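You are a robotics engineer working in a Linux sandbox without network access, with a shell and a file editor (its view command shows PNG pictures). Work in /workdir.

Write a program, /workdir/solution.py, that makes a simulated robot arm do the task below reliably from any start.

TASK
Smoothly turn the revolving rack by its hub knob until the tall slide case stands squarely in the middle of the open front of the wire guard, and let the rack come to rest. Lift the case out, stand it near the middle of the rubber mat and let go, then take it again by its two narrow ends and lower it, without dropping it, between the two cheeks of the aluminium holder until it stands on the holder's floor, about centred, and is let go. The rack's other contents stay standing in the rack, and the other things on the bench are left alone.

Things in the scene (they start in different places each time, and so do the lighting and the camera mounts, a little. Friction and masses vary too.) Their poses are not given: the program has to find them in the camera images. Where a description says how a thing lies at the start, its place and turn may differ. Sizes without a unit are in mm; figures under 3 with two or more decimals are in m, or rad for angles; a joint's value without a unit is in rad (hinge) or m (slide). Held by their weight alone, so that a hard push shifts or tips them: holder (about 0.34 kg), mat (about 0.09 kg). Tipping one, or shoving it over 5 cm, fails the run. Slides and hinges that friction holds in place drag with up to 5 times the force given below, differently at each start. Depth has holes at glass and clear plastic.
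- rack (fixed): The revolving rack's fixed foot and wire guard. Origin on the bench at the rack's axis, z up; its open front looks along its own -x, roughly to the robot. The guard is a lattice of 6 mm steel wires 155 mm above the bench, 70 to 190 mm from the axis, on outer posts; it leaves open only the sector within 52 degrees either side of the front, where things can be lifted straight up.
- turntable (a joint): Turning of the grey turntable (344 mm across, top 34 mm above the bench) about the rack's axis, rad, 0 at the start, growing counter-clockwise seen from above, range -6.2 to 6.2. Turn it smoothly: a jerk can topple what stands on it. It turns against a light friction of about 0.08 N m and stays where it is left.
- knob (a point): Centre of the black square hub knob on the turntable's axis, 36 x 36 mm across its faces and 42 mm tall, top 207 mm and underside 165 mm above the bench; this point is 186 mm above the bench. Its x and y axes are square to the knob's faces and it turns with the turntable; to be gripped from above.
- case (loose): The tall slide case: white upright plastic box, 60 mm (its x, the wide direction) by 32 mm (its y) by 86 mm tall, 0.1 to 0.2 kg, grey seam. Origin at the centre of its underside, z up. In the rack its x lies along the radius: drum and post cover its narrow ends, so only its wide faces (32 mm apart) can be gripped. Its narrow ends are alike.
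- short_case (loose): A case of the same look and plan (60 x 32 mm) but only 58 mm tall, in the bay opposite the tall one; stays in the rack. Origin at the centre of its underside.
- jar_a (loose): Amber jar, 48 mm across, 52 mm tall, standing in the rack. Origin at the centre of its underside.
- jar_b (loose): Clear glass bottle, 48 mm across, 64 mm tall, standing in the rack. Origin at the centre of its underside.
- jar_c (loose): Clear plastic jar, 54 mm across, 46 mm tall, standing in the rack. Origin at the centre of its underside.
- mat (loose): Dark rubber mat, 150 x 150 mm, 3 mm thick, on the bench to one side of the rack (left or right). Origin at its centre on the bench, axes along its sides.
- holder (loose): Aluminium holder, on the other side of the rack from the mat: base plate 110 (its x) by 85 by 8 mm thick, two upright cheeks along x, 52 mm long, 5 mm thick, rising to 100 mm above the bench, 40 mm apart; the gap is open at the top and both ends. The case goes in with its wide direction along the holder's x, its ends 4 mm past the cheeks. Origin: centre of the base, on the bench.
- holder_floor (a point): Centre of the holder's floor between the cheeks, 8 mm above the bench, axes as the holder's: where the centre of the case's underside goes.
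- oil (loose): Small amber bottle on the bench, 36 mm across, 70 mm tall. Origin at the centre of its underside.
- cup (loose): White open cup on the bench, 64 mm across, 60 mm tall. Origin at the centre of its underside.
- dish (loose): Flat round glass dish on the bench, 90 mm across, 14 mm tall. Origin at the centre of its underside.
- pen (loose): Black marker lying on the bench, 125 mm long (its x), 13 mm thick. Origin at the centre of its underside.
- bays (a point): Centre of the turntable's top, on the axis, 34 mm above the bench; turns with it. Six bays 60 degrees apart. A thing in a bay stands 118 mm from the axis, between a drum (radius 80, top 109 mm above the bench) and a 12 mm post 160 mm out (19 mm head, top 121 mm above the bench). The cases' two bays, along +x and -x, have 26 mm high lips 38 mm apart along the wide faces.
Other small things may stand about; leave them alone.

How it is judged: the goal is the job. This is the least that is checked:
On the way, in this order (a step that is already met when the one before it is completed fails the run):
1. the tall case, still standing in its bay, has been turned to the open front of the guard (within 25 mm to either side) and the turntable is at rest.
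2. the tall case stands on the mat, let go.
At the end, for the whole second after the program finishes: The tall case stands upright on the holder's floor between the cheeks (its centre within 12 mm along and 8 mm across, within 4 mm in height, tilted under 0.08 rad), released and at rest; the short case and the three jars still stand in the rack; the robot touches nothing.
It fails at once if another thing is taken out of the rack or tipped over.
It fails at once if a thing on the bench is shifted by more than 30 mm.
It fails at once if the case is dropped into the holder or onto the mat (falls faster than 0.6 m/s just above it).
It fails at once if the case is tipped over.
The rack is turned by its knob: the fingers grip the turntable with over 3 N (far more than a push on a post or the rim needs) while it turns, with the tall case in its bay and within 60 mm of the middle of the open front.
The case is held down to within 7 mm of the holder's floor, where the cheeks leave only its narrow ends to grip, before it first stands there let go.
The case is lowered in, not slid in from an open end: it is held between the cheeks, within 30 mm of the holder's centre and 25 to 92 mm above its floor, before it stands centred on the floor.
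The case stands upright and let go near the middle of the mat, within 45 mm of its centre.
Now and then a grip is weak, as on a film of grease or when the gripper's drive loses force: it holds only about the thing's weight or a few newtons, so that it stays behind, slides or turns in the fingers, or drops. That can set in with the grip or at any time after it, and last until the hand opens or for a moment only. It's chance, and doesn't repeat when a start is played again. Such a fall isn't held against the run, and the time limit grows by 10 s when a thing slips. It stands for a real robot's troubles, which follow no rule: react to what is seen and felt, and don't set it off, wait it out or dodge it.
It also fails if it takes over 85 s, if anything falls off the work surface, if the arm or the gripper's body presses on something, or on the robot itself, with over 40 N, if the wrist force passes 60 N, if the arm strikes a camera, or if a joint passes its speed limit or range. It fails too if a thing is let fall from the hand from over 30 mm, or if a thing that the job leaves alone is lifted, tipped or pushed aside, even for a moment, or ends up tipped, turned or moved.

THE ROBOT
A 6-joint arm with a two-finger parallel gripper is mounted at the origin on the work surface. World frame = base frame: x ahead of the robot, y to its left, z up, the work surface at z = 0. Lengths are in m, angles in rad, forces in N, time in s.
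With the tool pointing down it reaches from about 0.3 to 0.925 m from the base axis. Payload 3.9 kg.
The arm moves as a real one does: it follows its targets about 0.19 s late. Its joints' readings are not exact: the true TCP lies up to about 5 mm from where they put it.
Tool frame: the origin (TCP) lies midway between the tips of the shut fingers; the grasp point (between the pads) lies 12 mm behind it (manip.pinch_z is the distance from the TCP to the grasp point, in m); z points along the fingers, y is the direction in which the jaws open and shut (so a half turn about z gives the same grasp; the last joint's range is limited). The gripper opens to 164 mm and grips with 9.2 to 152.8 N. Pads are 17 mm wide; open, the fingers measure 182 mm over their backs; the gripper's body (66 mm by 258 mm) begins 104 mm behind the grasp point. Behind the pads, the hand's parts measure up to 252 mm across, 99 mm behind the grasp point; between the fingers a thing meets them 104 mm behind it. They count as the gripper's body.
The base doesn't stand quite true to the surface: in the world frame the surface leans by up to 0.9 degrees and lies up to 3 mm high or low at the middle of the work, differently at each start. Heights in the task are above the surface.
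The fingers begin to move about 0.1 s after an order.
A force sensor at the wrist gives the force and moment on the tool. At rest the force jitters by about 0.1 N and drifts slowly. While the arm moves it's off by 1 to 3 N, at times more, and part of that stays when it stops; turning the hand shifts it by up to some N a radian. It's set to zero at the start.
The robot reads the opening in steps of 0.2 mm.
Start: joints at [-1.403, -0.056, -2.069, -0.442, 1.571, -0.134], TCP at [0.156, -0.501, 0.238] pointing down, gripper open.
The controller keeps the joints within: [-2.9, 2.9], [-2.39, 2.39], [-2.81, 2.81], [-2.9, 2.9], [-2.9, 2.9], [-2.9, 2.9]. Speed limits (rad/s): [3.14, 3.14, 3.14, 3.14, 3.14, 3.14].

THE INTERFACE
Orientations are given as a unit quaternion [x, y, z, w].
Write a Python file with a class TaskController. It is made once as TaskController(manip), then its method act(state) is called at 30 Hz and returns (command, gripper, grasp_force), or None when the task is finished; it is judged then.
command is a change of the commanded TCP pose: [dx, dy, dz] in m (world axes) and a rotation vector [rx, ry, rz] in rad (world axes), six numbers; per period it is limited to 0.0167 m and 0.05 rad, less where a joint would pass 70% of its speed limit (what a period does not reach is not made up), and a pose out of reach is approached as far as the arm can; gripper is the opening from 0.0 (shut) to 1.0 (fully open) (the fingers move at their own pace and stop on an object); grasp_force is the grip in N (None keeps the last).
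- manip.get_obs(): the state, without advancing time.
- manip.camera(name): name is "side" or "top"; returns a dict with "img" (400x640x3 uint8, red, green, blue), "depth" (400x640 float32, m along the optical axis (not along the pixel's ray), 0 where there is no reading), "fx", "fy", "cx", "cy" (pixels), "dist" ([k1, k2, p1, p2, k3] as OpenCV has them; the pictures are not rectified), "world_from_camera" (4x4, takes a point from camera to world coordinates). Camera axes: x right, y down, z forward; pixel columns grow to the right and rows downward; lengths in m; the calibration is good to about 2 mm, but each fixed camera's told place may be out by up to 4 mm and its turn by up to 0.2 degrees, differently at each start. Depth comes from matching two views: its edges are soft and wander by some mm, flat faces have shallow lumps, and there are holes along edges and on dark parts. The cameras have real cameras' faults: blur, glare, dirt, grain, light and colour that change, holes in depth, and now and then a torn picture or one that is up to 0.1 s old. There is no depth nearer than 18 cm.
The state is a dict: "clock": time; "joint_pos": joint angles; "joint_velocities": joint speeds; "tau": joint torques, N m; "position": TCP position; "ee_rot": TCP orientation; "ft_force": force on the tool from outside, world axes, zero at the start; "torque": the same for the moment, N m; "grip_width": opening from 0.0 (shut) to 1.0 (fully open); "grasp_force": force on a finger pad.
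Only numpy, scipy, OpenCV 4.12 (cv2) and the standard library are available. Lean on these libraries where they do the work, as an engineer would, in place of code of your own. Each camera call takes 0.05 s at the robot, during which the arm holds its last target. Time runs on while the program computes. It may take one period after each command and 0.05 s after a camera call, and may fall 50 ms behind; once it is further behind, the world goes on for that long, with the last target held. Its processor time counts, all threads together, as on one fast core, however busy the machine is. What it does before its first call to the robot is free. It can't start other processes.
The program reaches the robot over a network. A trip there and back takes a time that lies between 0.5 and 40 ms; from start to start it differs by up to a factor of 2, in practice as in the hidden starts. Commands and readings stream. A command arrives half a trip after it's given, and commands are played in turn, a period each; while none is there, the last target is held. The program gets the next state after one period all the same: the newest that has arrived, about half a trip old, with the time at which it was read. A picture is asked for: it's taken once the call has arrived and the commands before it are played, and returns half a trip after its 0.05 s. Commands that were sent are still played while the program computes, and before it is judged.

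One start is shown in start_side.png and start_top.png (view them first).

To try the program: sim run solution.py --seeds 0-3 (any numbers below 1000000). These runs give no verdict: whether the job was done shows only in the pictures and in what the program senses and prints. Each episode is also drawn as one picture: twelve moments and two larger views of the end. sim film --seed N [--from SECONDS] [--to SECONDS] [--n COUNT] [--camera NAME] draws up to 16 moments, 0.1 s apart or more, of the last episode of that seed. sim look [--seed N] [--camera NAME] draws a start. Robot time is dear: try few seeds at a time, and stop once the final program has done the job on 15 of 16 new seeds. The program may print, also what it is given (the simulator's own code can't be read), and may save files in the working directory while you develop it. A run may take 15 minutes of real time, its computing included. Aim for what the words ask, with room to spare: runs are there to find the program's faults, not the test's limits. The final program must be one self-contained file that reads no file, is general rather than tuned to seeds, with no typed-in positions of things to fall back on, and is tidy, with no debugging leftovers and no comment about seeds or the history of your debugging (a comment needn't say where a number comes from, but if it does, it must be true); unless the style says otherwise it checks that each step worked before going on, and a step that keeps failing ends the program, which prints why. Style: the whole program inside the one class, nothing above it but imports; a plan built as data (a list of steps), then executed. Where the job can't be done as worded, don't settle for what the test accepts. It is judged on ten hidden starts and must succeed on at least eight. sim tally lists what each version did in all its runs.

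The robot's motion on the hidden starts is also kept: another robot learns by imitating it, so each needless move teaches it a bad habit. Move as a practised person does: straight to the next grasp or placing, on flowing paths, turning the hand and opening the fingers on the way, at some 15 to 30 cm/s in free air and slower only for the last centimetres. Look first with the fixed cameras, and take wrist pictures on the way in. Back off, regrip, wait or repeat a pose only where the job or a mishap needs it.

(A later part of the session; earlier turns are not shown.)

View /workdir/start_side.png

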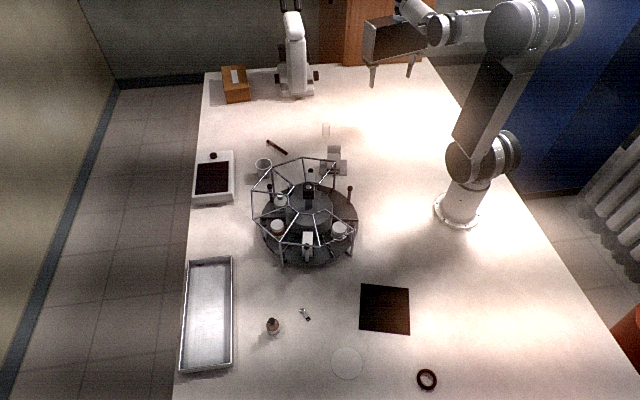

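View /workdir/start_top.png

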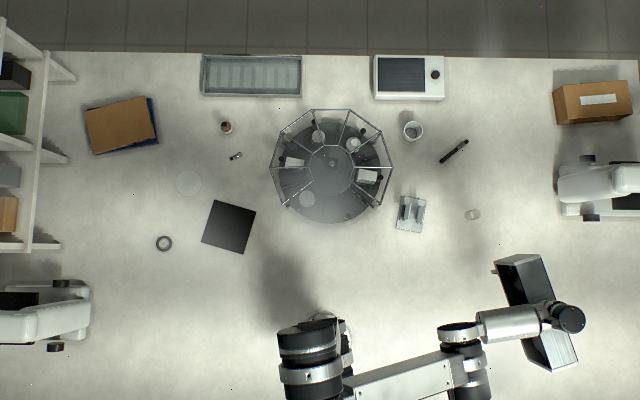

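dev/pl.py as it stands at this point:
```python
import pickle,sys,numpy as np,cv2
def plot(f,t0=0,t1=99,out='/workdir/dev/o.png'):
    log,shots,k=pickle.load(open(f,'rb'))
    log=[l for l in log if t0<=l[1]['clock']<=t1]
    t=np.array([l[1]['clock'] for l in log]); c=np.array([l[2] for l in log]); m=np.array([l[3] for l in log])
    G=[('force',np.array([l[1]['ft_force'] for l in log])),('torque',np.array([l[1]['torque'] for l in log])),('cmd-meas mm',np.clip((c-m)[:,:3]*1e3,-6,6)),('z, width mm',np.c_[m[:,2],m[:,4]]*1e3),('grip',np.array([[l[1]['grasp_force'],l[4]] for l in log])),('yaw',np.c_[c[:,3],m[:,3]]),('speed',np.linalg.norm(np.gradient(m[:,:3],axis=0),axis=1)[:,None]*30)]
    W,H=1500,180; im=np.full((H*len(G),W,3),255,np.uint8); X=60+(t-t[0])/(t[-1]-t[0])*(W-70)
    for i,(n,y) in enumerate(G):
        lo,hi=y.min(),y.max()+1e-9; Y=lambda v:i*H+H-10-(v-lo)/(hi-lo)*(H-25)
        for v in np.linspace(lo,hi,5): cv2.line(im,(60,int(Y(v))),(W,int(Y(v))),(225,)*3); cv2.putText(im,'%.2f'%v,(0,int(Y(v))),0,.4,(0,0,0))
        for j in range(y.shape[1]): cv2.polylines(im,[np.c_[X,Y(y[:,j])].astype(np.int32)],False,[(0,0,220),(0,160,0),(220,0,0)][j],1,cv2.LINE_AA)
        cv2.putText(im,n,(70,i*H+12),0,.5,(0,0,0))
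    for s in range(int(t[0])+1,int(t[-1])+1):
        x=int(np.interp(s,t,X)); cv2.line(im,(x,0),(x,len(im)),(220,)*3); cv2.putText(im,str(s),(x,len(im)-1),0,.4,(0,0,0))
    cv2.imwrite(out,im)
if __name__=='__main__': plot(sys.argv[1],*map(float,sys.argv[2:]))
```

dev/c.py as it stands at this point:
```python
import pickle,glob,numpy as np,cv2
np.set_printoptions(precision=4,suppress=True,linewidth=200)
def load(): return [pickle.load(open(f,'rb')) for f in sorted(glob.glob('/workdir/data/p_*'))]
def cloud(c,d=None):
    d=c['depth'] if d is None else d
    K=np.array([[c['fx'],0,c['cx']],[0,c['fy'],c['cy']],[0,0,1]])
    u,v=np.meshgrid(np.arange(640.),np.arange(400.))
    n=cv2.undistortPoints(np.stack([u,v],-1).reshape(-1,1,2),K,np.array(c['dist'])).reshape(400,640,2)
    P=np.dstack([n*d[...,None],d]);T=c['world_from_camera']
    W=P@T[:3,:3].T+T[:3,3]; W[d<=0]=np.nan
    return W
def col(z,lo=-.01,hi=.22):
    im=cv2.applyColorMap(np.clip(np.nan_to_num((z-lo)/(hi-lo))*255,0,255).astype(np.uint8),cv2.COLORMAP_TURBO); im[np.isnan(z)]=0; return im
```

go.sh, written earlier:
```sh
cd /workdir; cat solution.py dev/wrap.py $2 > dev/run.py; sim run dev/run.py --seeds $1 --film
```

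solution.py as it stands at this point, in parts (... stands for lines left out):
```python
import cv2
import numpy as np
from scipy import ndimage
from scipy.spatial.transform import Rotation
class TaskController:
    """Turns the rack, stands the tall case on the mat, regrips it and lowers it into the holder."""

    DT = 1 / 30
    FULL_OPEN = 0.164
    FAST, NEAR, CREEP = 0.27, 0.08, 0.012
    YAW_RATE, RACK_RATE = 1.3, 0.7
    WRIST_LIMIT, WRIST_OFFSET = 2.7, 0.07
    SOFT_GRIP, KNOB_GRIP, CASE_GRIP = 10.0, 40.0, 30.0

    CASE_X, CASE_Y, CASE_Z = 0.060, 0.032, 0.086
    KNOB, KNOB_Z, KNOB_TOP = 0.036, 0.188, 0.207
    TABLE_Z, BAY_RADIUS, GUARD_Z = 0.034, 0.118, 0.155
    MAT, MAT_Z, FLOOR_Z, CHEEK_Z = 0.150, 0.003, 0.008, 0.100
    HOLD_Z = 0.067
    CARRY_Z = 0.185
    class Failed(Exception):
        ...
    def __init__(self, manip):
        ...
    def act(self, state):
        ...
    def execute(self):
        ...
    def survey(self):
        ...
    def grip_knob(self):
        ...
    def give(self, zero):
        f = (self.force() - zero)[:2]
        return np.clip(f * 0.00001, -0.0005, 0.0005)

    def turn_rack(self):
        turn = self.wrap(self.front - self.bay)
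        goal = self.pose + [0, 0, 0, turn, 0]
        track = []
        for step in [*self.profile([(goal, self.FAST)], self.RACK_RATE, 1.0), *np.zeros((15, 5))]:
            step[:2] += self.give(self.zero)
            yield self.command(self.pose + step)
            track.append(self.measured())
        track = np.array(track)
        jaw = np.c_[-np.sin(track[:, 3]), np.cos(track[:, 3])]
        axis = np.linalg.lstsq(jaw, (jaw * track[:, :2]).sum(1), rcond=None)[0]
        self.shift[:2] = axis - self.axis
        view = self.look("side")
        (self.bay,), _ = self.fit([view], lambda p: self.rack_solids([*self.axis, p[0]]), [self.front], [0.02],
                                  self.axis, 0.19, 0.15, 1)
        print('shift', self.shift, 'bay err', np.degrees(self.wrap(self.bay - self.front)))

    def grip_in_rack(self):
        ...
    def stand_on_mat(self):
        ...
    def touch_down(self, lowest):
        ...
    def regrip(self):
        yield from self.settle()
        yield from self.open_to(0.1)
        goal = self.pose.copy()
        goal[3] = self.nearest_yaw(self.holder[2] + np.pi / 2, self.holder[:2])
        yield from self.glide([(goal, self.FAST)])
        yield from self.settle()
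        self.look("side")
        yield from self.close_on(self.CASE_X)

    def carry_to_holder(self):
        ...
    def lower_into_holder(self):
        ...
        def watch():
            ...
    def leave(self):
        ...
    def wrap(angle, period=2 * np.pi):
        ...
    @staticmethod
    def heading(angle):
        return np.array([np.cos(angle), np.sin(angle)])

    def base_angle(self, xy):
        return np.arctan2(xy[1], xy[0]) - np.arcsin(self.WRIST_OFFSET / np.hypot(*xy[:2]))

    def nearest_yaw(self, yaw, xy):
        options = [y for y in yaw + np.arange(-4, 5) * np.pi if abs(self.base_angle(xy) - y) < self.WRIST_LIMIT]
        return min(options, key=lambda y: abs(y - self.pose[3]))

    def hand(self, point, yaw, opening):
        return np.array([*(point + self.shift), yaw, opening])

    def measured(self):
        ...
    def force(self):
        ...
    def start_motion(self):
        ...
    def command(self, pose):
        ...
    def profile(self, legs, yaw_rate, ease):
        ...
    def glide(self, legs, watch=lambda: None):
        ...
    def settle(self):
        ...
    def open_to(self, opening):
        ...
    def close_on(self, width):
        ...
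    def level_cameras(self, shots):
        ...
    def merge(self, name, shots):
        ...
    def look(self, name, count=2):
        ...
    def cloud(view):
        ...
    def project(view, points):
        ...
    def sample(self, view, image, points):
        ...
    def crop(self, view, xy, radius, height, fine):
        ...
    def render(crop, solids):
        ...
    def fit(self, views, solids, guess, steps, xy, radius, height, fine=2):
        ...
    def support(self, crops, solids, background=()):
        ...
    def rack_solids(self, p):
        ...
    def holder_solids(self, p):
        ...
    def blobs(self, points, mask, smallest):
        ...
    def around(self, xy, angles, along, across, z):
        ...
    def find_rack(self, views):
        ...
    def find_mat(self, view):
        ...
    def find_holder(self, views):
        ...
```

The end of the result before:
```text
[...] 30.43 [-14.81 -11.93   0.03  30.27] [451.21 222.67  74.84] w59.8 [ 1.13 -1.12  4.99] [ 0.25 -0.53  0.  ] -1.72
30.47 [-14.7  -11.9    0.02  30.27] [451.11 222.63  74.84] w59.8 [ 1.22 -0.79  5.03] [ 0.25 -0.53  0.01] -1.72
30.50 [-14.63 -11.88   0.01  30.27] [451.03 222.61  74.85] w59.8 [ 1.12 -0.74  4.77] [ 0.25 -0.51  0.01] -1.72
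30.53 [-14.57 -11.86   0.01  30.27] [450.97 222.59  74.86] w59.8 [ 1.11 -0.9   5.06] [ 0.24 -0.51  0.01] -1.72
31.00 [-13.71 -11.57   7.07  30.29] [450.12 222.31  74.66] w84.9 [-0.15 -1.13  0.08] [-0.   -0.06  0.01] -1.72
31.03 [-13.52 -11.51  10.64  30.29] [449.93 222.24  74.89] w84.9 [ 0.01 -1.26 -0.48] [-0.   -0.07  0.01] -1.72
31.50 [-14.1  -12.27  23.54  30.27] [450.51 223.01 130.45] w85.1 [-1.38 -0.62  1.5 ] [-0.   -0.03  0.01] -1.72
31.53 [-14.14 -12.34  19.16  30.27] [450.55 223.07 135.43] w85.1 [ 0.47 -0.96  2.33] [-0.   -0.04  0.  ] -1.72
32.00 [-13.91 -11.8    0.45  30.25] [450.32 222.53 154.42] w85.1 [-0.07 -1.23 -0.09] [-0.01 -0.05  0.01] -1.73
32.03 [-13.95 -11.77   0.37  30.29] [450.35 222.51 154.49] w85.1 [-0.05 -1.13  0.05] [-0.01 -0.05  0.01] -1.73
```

```bash
cd /workdir; python3 - <<'E'
s=open('solution.py').read()
s=s.replace('''    def nearest_yaw(self, yaw, xy):
        options = [y for y in yaw + np.arange(-4, 5) * np.pi if abs(self.base_angle(xy) - y) < self.WRIST_LIMIT]''','''    def nearest_yaw(self, yaw, *places):
        options = [y for y in yaw + np.arange(-4, 5) * np.pi
                   if all(abs(self.base_angle(xy) - y) < self.WRIST_LIMIT for xy in places)]''')
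s=s.replace("np.pi / 2, self.holder[:2])","np.pi / 2, self.mat, self.holder)")
s=s.replace("10.0, 40.0, 30.0","10.0, 30.0, 30.0").replace("f * 0.00001","f * 0.000008")
s=s.replace('''        track = []
''','''        track, off_centre = [], 0.0
''')
s=s.replace('''            step[:2] += self.give(self.zero)
''','''            jaw = self.heading(self.pose[3] + np.pi / 2)
            off_centre += 0.0005 * ((self.force() - self.zero)[:2] @ jaw) * step[3]
            step[:2] += self.give(self.zero) + off_centre * step[3] * jaw
''')
s=s.replace("print('shift', self.shift,","print('shift', self.shift, 'e', off_centre,")
open('solution.py','w').write(s)
E
cat > dev/touch.py <<'E'
W=TaskController
class TaskController(W):
    def lower_into_holder(s):
        at = lambda z: s.hand([*s.holder[:2], z + s.HOLD_Z], s.pose[3], 0)
        zero = s.force()
        def watch():
            if s.force()[2] - zero[2] > 5: raise s.Failed("bump")
        yield from s.glide([(at(s.CHEEK_Z - 0.008), 0.02), (at(0.03), s.NEAR)], watch)
        yield from s.settle(); yield from s.settle()
        n=s.heading(s.holder[2]+np.pi/2); p0=s.pose.copy(); r=[]
        for sg in (1,-1):
            t0=np.array(s.state['torque'])
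            for i in range(90):
                yield s.command(s.pose+np.r_[sg*n*.0001,0,0,0])
                if np.linalg.norm((s.state['torque']-t0)[:2])>.12: break
            r.append((s.measured()[:2]-p0[:2])@n)
            yield s.command(p0); yield from s.settle(); yield from s.settle()
        print('touch',np.round(np.array(r)*1e3,1),'centre %.1f'%(np.mean(r)*1e3)); s.truth=float(np.mean(r))
        yield from s.glide([(at(s.FLOOR_Z + 0.005), s.NEAR)], watch)
        yield from s.touch_down(at(s.FLOOR_Z - 0.004)[2])
E
rm data/r_*; bash dev/go.sh 1-6 dev/touch.py
```

```text
seed 1: stopped at 5.57 s: the force at the wrist passed 60 N (5.57 s, 0.31 s of it while the program computed)
  peaks (forces smoothed over 0.04 s; joint_speed as a share of its limit): {'wrist_N': 60.49, 'joint_speed': 0.24}
seed 2: ran (37.56 s, 0.43 s of it while the program computed)
  peaks (forces smoothed over 0.04 s; joint_speed as a share of its limit): {'wrist_N': 30.88, 'joint_speed': 0.4}
  printed:
    shift [-0.00081329 -0.00143893  0.        ] e 0.0013257792359726117 bay err -0.13134273200807522
    touch [ 0.6 -5.7] centre -2.6
    /workdir/data/r_8021150197.pkl grip knob@0.0 turn rack@5.7 grip case@8.5 mat@11.9 regrip@16.4 carry@20.5 lower@25.0 leave@34.1
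seed 3: ran (39.18 s, 0.35 s of it while the program computed)
  peaks (forces smoothed over 0.04 s; joint_speed as a share of its limit): {'wrist_N': 31.12, 'joint_speed': 0.4}
  printed:
    shift [0.00237924 0.00151988 0.        ] e 0.002891611876844867 bay err -0.31379768202833164
    touch [ 1.6 -5.3] centre -1.8
    /workdir/data/r_8022301122.pkl grip knob@0.0 turn rack@5.6 grip case@10.1 mat@13.5 regrip@17.9 carry@22.0 lower@26.3 leave@35.8
seed 4: ran (39.98 s, 0.27 s of it while the program computed)
  peaks (forces smoothed over 0.04 s; joint_speed as a share of its limit): {'wrist_N': 30.06, 'joint_speed': 0.41}
  printed:
    shift [ 0.00384799 -0.00045149  0.        ] e 0.002869395421755963 bay err 0.10755782125425815
    touch [ 4.2 -3.1] centre 0.5
    /workdir/data/r_8023325878.pkl grip knob@0.0 turn rack@6.1 grip case@10.5 mat@14.0 regrip@18.5 carry@22.6 lower@27.1 leave@36.6
seed 5: ran (40.08 s, 0.3 s of it while the program computed)
  peaks (forces smoothed over 0.04 s; joint_speed as a share of its limit): {'wrist_N': 38.9, 'joint_speed': 0.41}
  printed:
    shift [ 0.00329107 -0.00095427  0.        ] e 0.00250844583799635 bay err -0.08335846315933507
    touch [ 3.7 -2.8] centre 0.4
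    /workdir/data/r_8027508852.pkl grip knob@0.0 turn rack@6.1 grip case@10.8 mat@14.3 regrip@18.9 carry@23.0 lower@27.4 leave@36.7
seed 6: ran (41.71 s, 0.35 s of it while the program computed)
  peaks (forces smoothed over 0.04 s; joint_speed as a share of its limit): {'wrist_N': 49.4, 'joint_speed': 0.4}
  printed:
    shift [ 0.00356262 -0.00187392  0.        ] e 0.00110968764435839 bay err -0.07812452334931337
    touch [ 8.3 -8.6] centre -0.1
    /workdir/data/r_8047146088.pkl grip knob@0.0 turn rack@5.9 grip case@9.3 mat@12.7 regrip@17.1 carry@21.2 lower@25.6 leave@38.4
seed 1 drawn, picture: /workdir/pics/film_13_1.png
seed 2 drawn, picture: /workdir/pics/film_13_2.png
seed 3 drawn, picture: /workdir/pics/film_13_3.png
seed 4 drawn, picture: /workdir/pics/film_13_4.png
seed 5 drawn, picture: /workdir/pics/film_13_5.png
seed 6 drawn, picture: /workdir/pics/film_13_6.png
6 run
```

```bash
cd /workdir/dev; python3 -c "
from pl import *
plot('../data/r_8047146088.pkl',out='o.png');plot('../data/r_8027508852.pkl',4,12,out='o2.png')"
```

View /workdir/dev/o.png

View /workdir/dev/o2.png

View /workdir/pics/film_13_6.png

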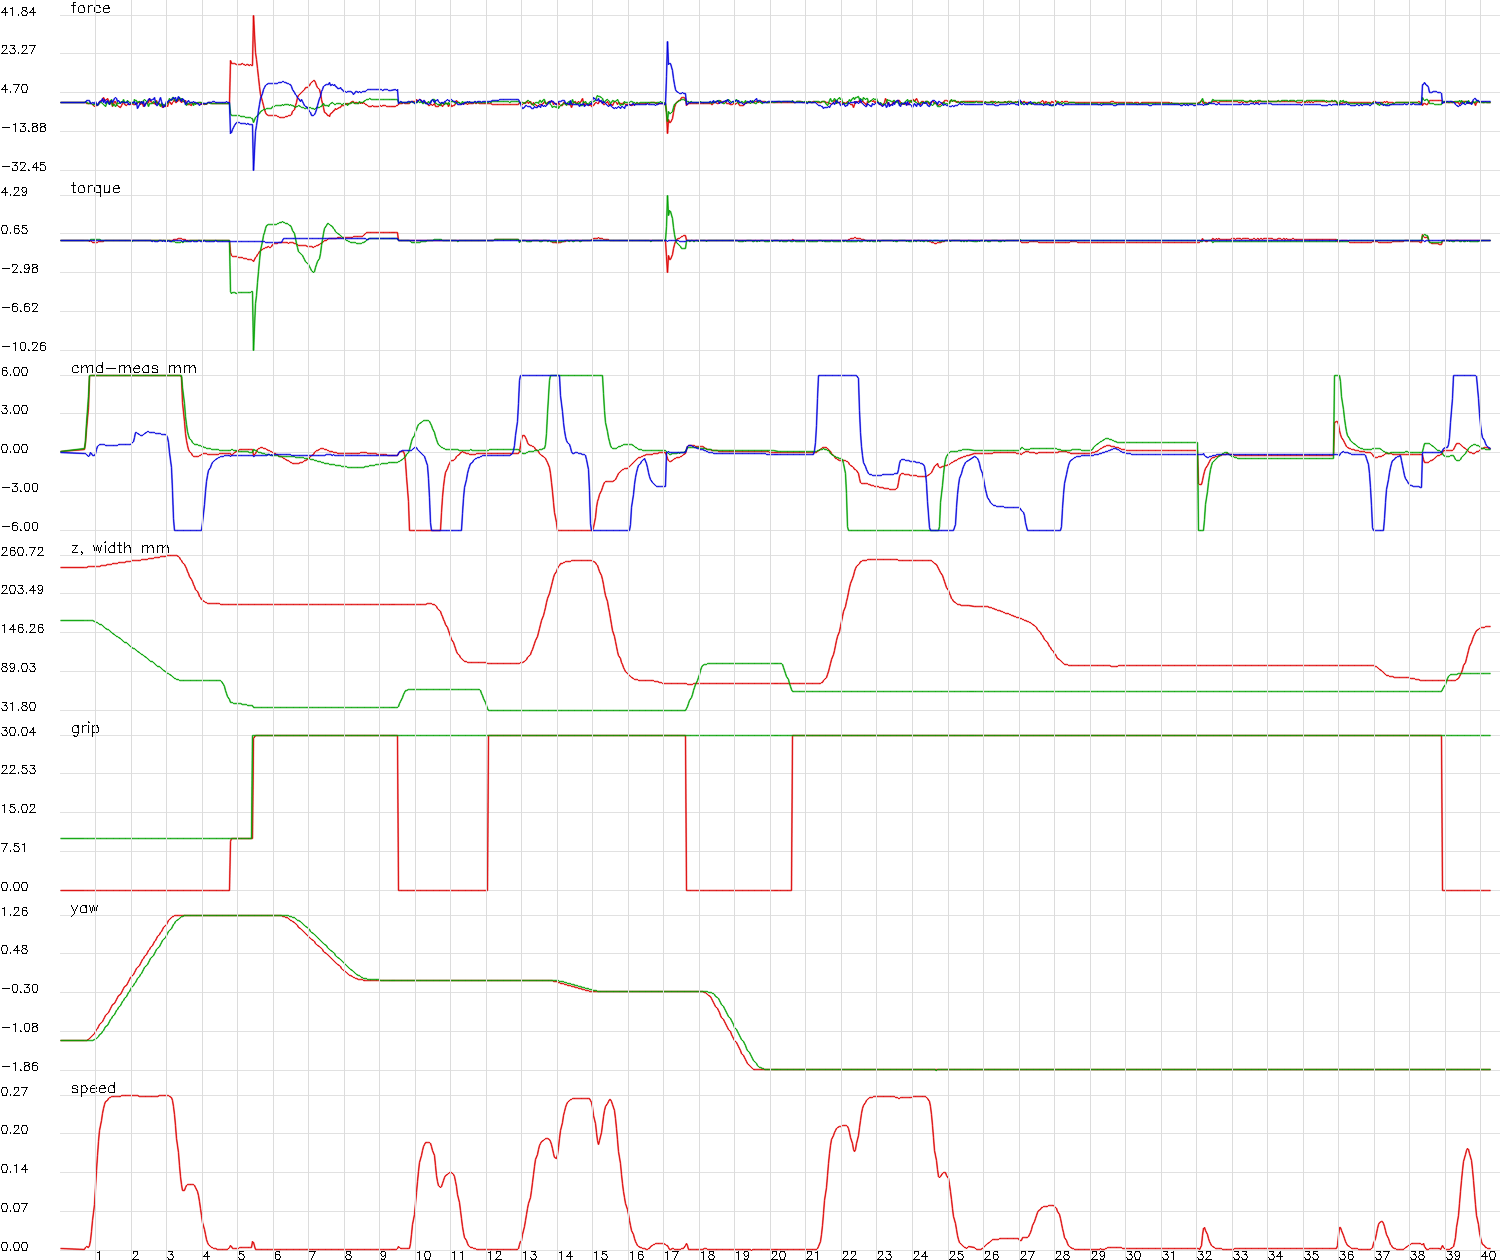

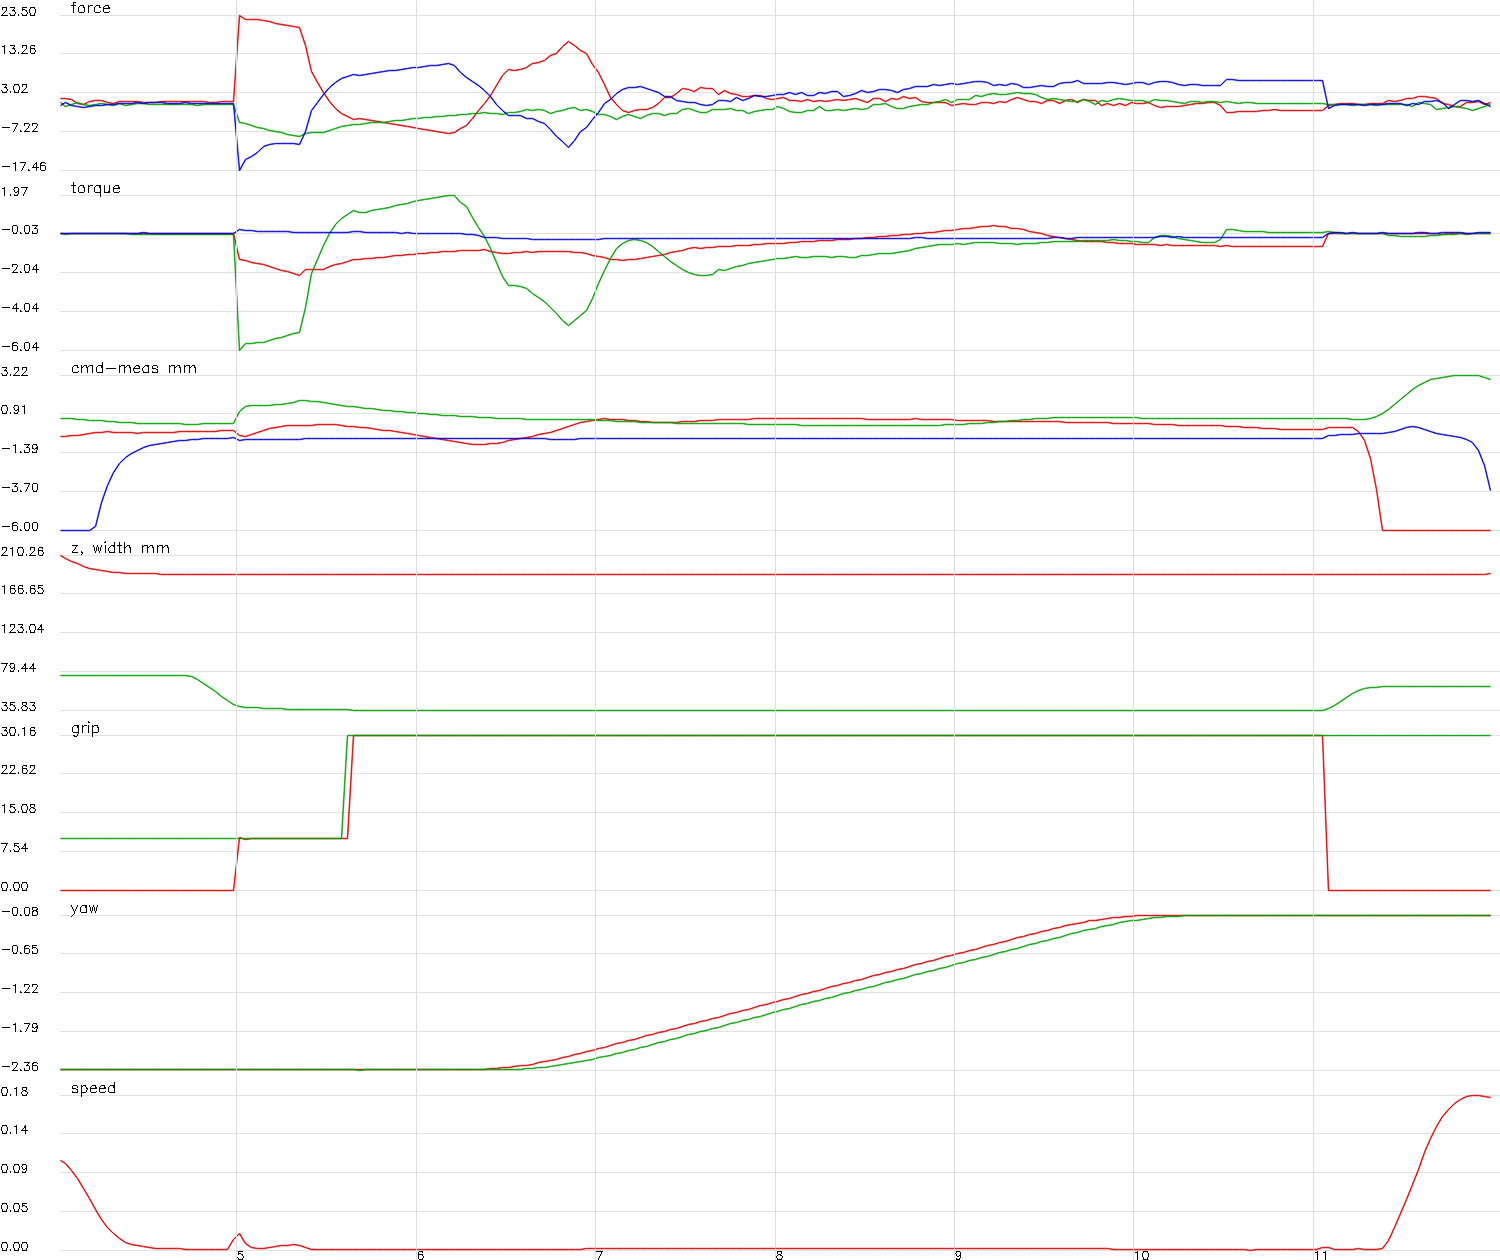

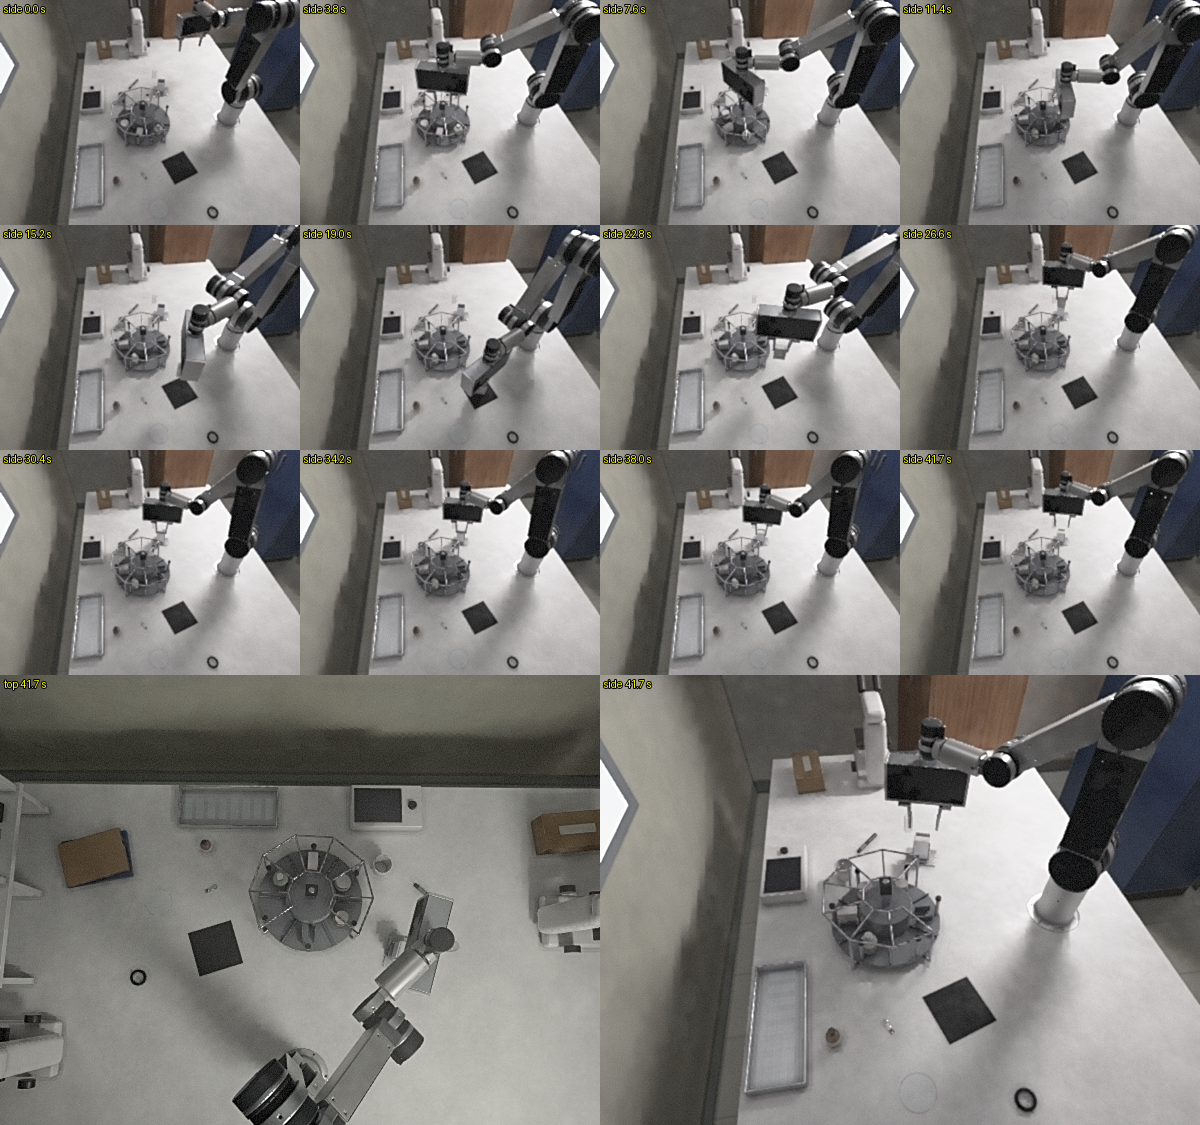

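```bash
cd /workdir/dev; cat > hov.py <<'E'
import sys; sys.path.insert(0,'/workdir')
from c import *
from solution import TaskController as T
class M:
    pinch_z=.0115
    def __init__(s,sh): s.sh=sh
    def camera(s,n):
        i=[x[0] for x in s.sh].index(n); return s.sh.pop(i)[3]
rows=[]
for f in sorted(glob.glob('../data/r_*')):
    log,shots,k=pickle.load(open(f,'rb'))
    c=T(M(list(shots))); c.state=log[0][1]; list(c.survey())
    G=lambda st:c.merge('side',[x[3] for x in shots if x[2]==st and x[0]=='side'])
    v0=G('survey'); v=G('carry')
    l=[l for l in log if l[0]=='carry'][-1]; m=l[3].copy(); m[:3]-=k['shift']
    n=c.heading(c.holder[2]+np.pi/2); a=c.heading(c.holder[2]); H=c.holder
    case=lambda p:[(p[0],p[1],m[3]+np.pi/2,.03,.016,p[2],p[2]+.086)]
    fing=lambda p:[(*(p[:2]+s*.0345*a),H[2],.0045,.0085,p[2]+.055,p[2]+.17) for s in(-1,1)]+[(*p[:2],H[2],.129,.033,p[2]+.171,p[2]+.3)]
    p,cr=c.fit([v],lambda p:case(p)+fing(p)+c.holder_solids(H),[*m[:2],m[2]-.067],[.0015]*3,H[:2],.06,.2)
    hs,_=c.fit([v0],c.holder_solids,H,[.0015,.0015,.04],H[:2],.07,.1)
    ht,_=c.fit([c.merge('top',[x[3] for x in shots if x[0]=='top'][:3])],c.holder_solids,H,[.0015,.0015,.04],H[:2],.07,.1)
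    d=p-[*m[:2],m[2]-.067]
    print(f,'y%.2f truth %.1f | case off n %.1f a %.1f z %.1f | holder side n %.1f a %.1f yaw %.1f top n %.1f yaw %.1f| pred side %.1f joint %.1f'%(H[1],k['truth']*1e3,d[:2]@n*1e3,d[:2]@a*1e3,d[2]*1e3,(hs-H)[:2]@n*1e3,(hs-H)[:2]@a*1e3,np.degrees(hs-H)[2],(ht-H)[:2]@n*1e3,np.degrees(ht-H)[2],((hs-H)[:2]-d[:2])@n*1e3,-d[:2]@n*1e3),'meas-cmd',((l[3]-l[2])[:2]@n*1e3).round(1),
      'mat z',[x for x in log if x[0]=='regrip'][0][3][2].round(4),'floor z',[x for x in log if x[0]=='leave'][0][3][2].round(4))
    cr=cr[0]; e=c.render(cr,case(p)+fing(p)+c.holder_solids(H))-cr['depth']
    R=lambda i:cv2.resize(i,(300,450),interpolation=0)
    rows.append(np.vstack([R(v['images'][0][cr['window']][...,::-1]),R(col(e,-.02,.02))]))
cv2.imwrite('o.png',np.hstack(rows))
log=pickle.load(open('../data/r_8047146088.pkl','rb'))[0]
for n,st,c,m,g in log[::6]:
    if 28.5<st['clock']<34: print('%.2f'%st['clock'],m[:3]*1e3,st['torque'])
E
python3 hov.py
```

View /workdir/dev/o.png

```text
../data/r_8021150197.pkl y-0.39 truth -2.6 | case off n 1.8 a 1.9 z -1.6 | holder side n 1.6 a 0.6 yaw -0.4 top n -0.3 yaw 0.3| pred side -0.2 joint -1.8 meas-cmd -0.3 mat z 0.0702 floor z 0.0757
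../data/r_8022301122.pkl y-0.38 truth -1.8 | case off n 0.9 a -0.7 z -1.3 | holder side n 0.5 a 0.1 yaw -1.0 top n -0.2 yaw 0.5| pred side -0.4 joint -0.9 meas-cmd -0.3 mat z 0.0709 floor z 0.0748
../data/r_8023325878.pkl y0.33 truth 0.5 | case off n -0.9 a -0.8 z -0.5 | holder side n 0.1 a -0.5 yaw 0.4 top n -0.2 yaw -0.6| pred side 0.9 joint 0.9 meas-cmd -0.4 mat z 0.0711 floor z 0.0759
../data/r_8027508852.pkl y0.32 truth 0.4 | case off n -0.9 a 1.0 z -0.9 | holder side n -0.2 a 0.1 yaw 0.3 top n 0.2 yaw -0.6| pred side 0.7 joint 0.9 meas-cmd -0.3 mat z 0.0707 floor z 0.0759
../data/r_8047146088.pkl y-0.32 truth -0.1 | case off n 4.2 a -0.2 z 1.0 | holder side n 1.7 a 0.3 yaw 2.0 top n -0.2 yaw -0.7| pred side -2.5 joint -4.2 meas-cmd -0.1 mat z 0.0706 floor z 0.0752
28.62 [ 395.0484 -318.2006   97.3388] [-0.1101 -0.0009  0.0096]
28.82 [ 395.0299 -318.1852   97.2384] [-0.1471  0.0047  0.0166]
29.02 [ 395.0201 -318.1736   97.2008] [-0.1762 -0.0087  0.0128]
29.23 [ 394.9732 -318.1245   97.1455] [-0.1844 -0.0124  0.014 ]
29.43 [ 394.8006 -317.9421   96.9608] [-0.189   0.0133  0.0166]
29.62 [ 394.9947 -317.2148   96.7396] [-0.1675 -0.0047  0.0011]
29.82 [ 395.319  -316.4525   96.8357] [-0.1708  0.0426  0.0056]
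30.02 [ 395.6157 -315.8665   97.0592] [-0.1586  0.0441  0.0071]
30.23 [ 395.82   -315.2958   97.1368] [-0.1716  0.0367  0.0019]
30.43 [ 395.995  -314.7283   97.1588] [-0.1761  0.0236  0.0082]
30.62 [ 396.1582 -314.1562   97.16  ] [-0.1708  0.0319  0.0044]
30.82 [ 396.326  -313.5814   97.1586] [-0.1744  0.0237  0.0016]
31.02 [ 396.5111 -312.9902   97.1612] [-0.1619  0.0433 -0.0009]
31.23 [ 396.6833 -312.4139   97.1616] [-0.1718  0.0323  0.0111]
31.43 [ 396.8484 -311.8387   97.159 ] [-0.178   0.0332  0.0067]
31.62 [ 397.0175 -311.2639   97.1591] [-0.1818  0.0307  0.0113]
31.82 [ 397.1854 -310.6902   97.1616] [-0.1817  0.0327  0.0116]
32.02 [ 397.3518 -310.1147   97.1596] [-0.1732  0.0302  0.0108]
32.23 [ 396.4416 -312.7817   97.2073] [-0.0114 -0.0025 -0.0054]
32.42 [ 395.4329 -316.9721   97.287 ] [-0.0072 -0.0173  0.0005]
32.62 [ 395.2193 -317.7027   97.1697] [ 0.1622 -0.0575 -0.0036]
32.83 [ 395.085  -318.0031   97.1602] [ 0.1551 -0.0877 -0.006 ]
33.02 [ 395.0128 -318.1492   97.1568] [ 0.167  -0.0842 -0.0081]
33.23 [ 394.857  -318.6078   97.1531] [ 0.1667 -0.076  -0.0065]
33.42 [ 394.689  -319.1767   97.1558] [ 0.1615 -0.0697 -0.0065]
33.62 [ 394.52   -319.7539   97.1557] [ 0.161  -0.0688 -0.005 ]
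33.83 [ 394.3525 -320.3272   97.1578] [ 0.1663 -0.0633  0.0046]
```

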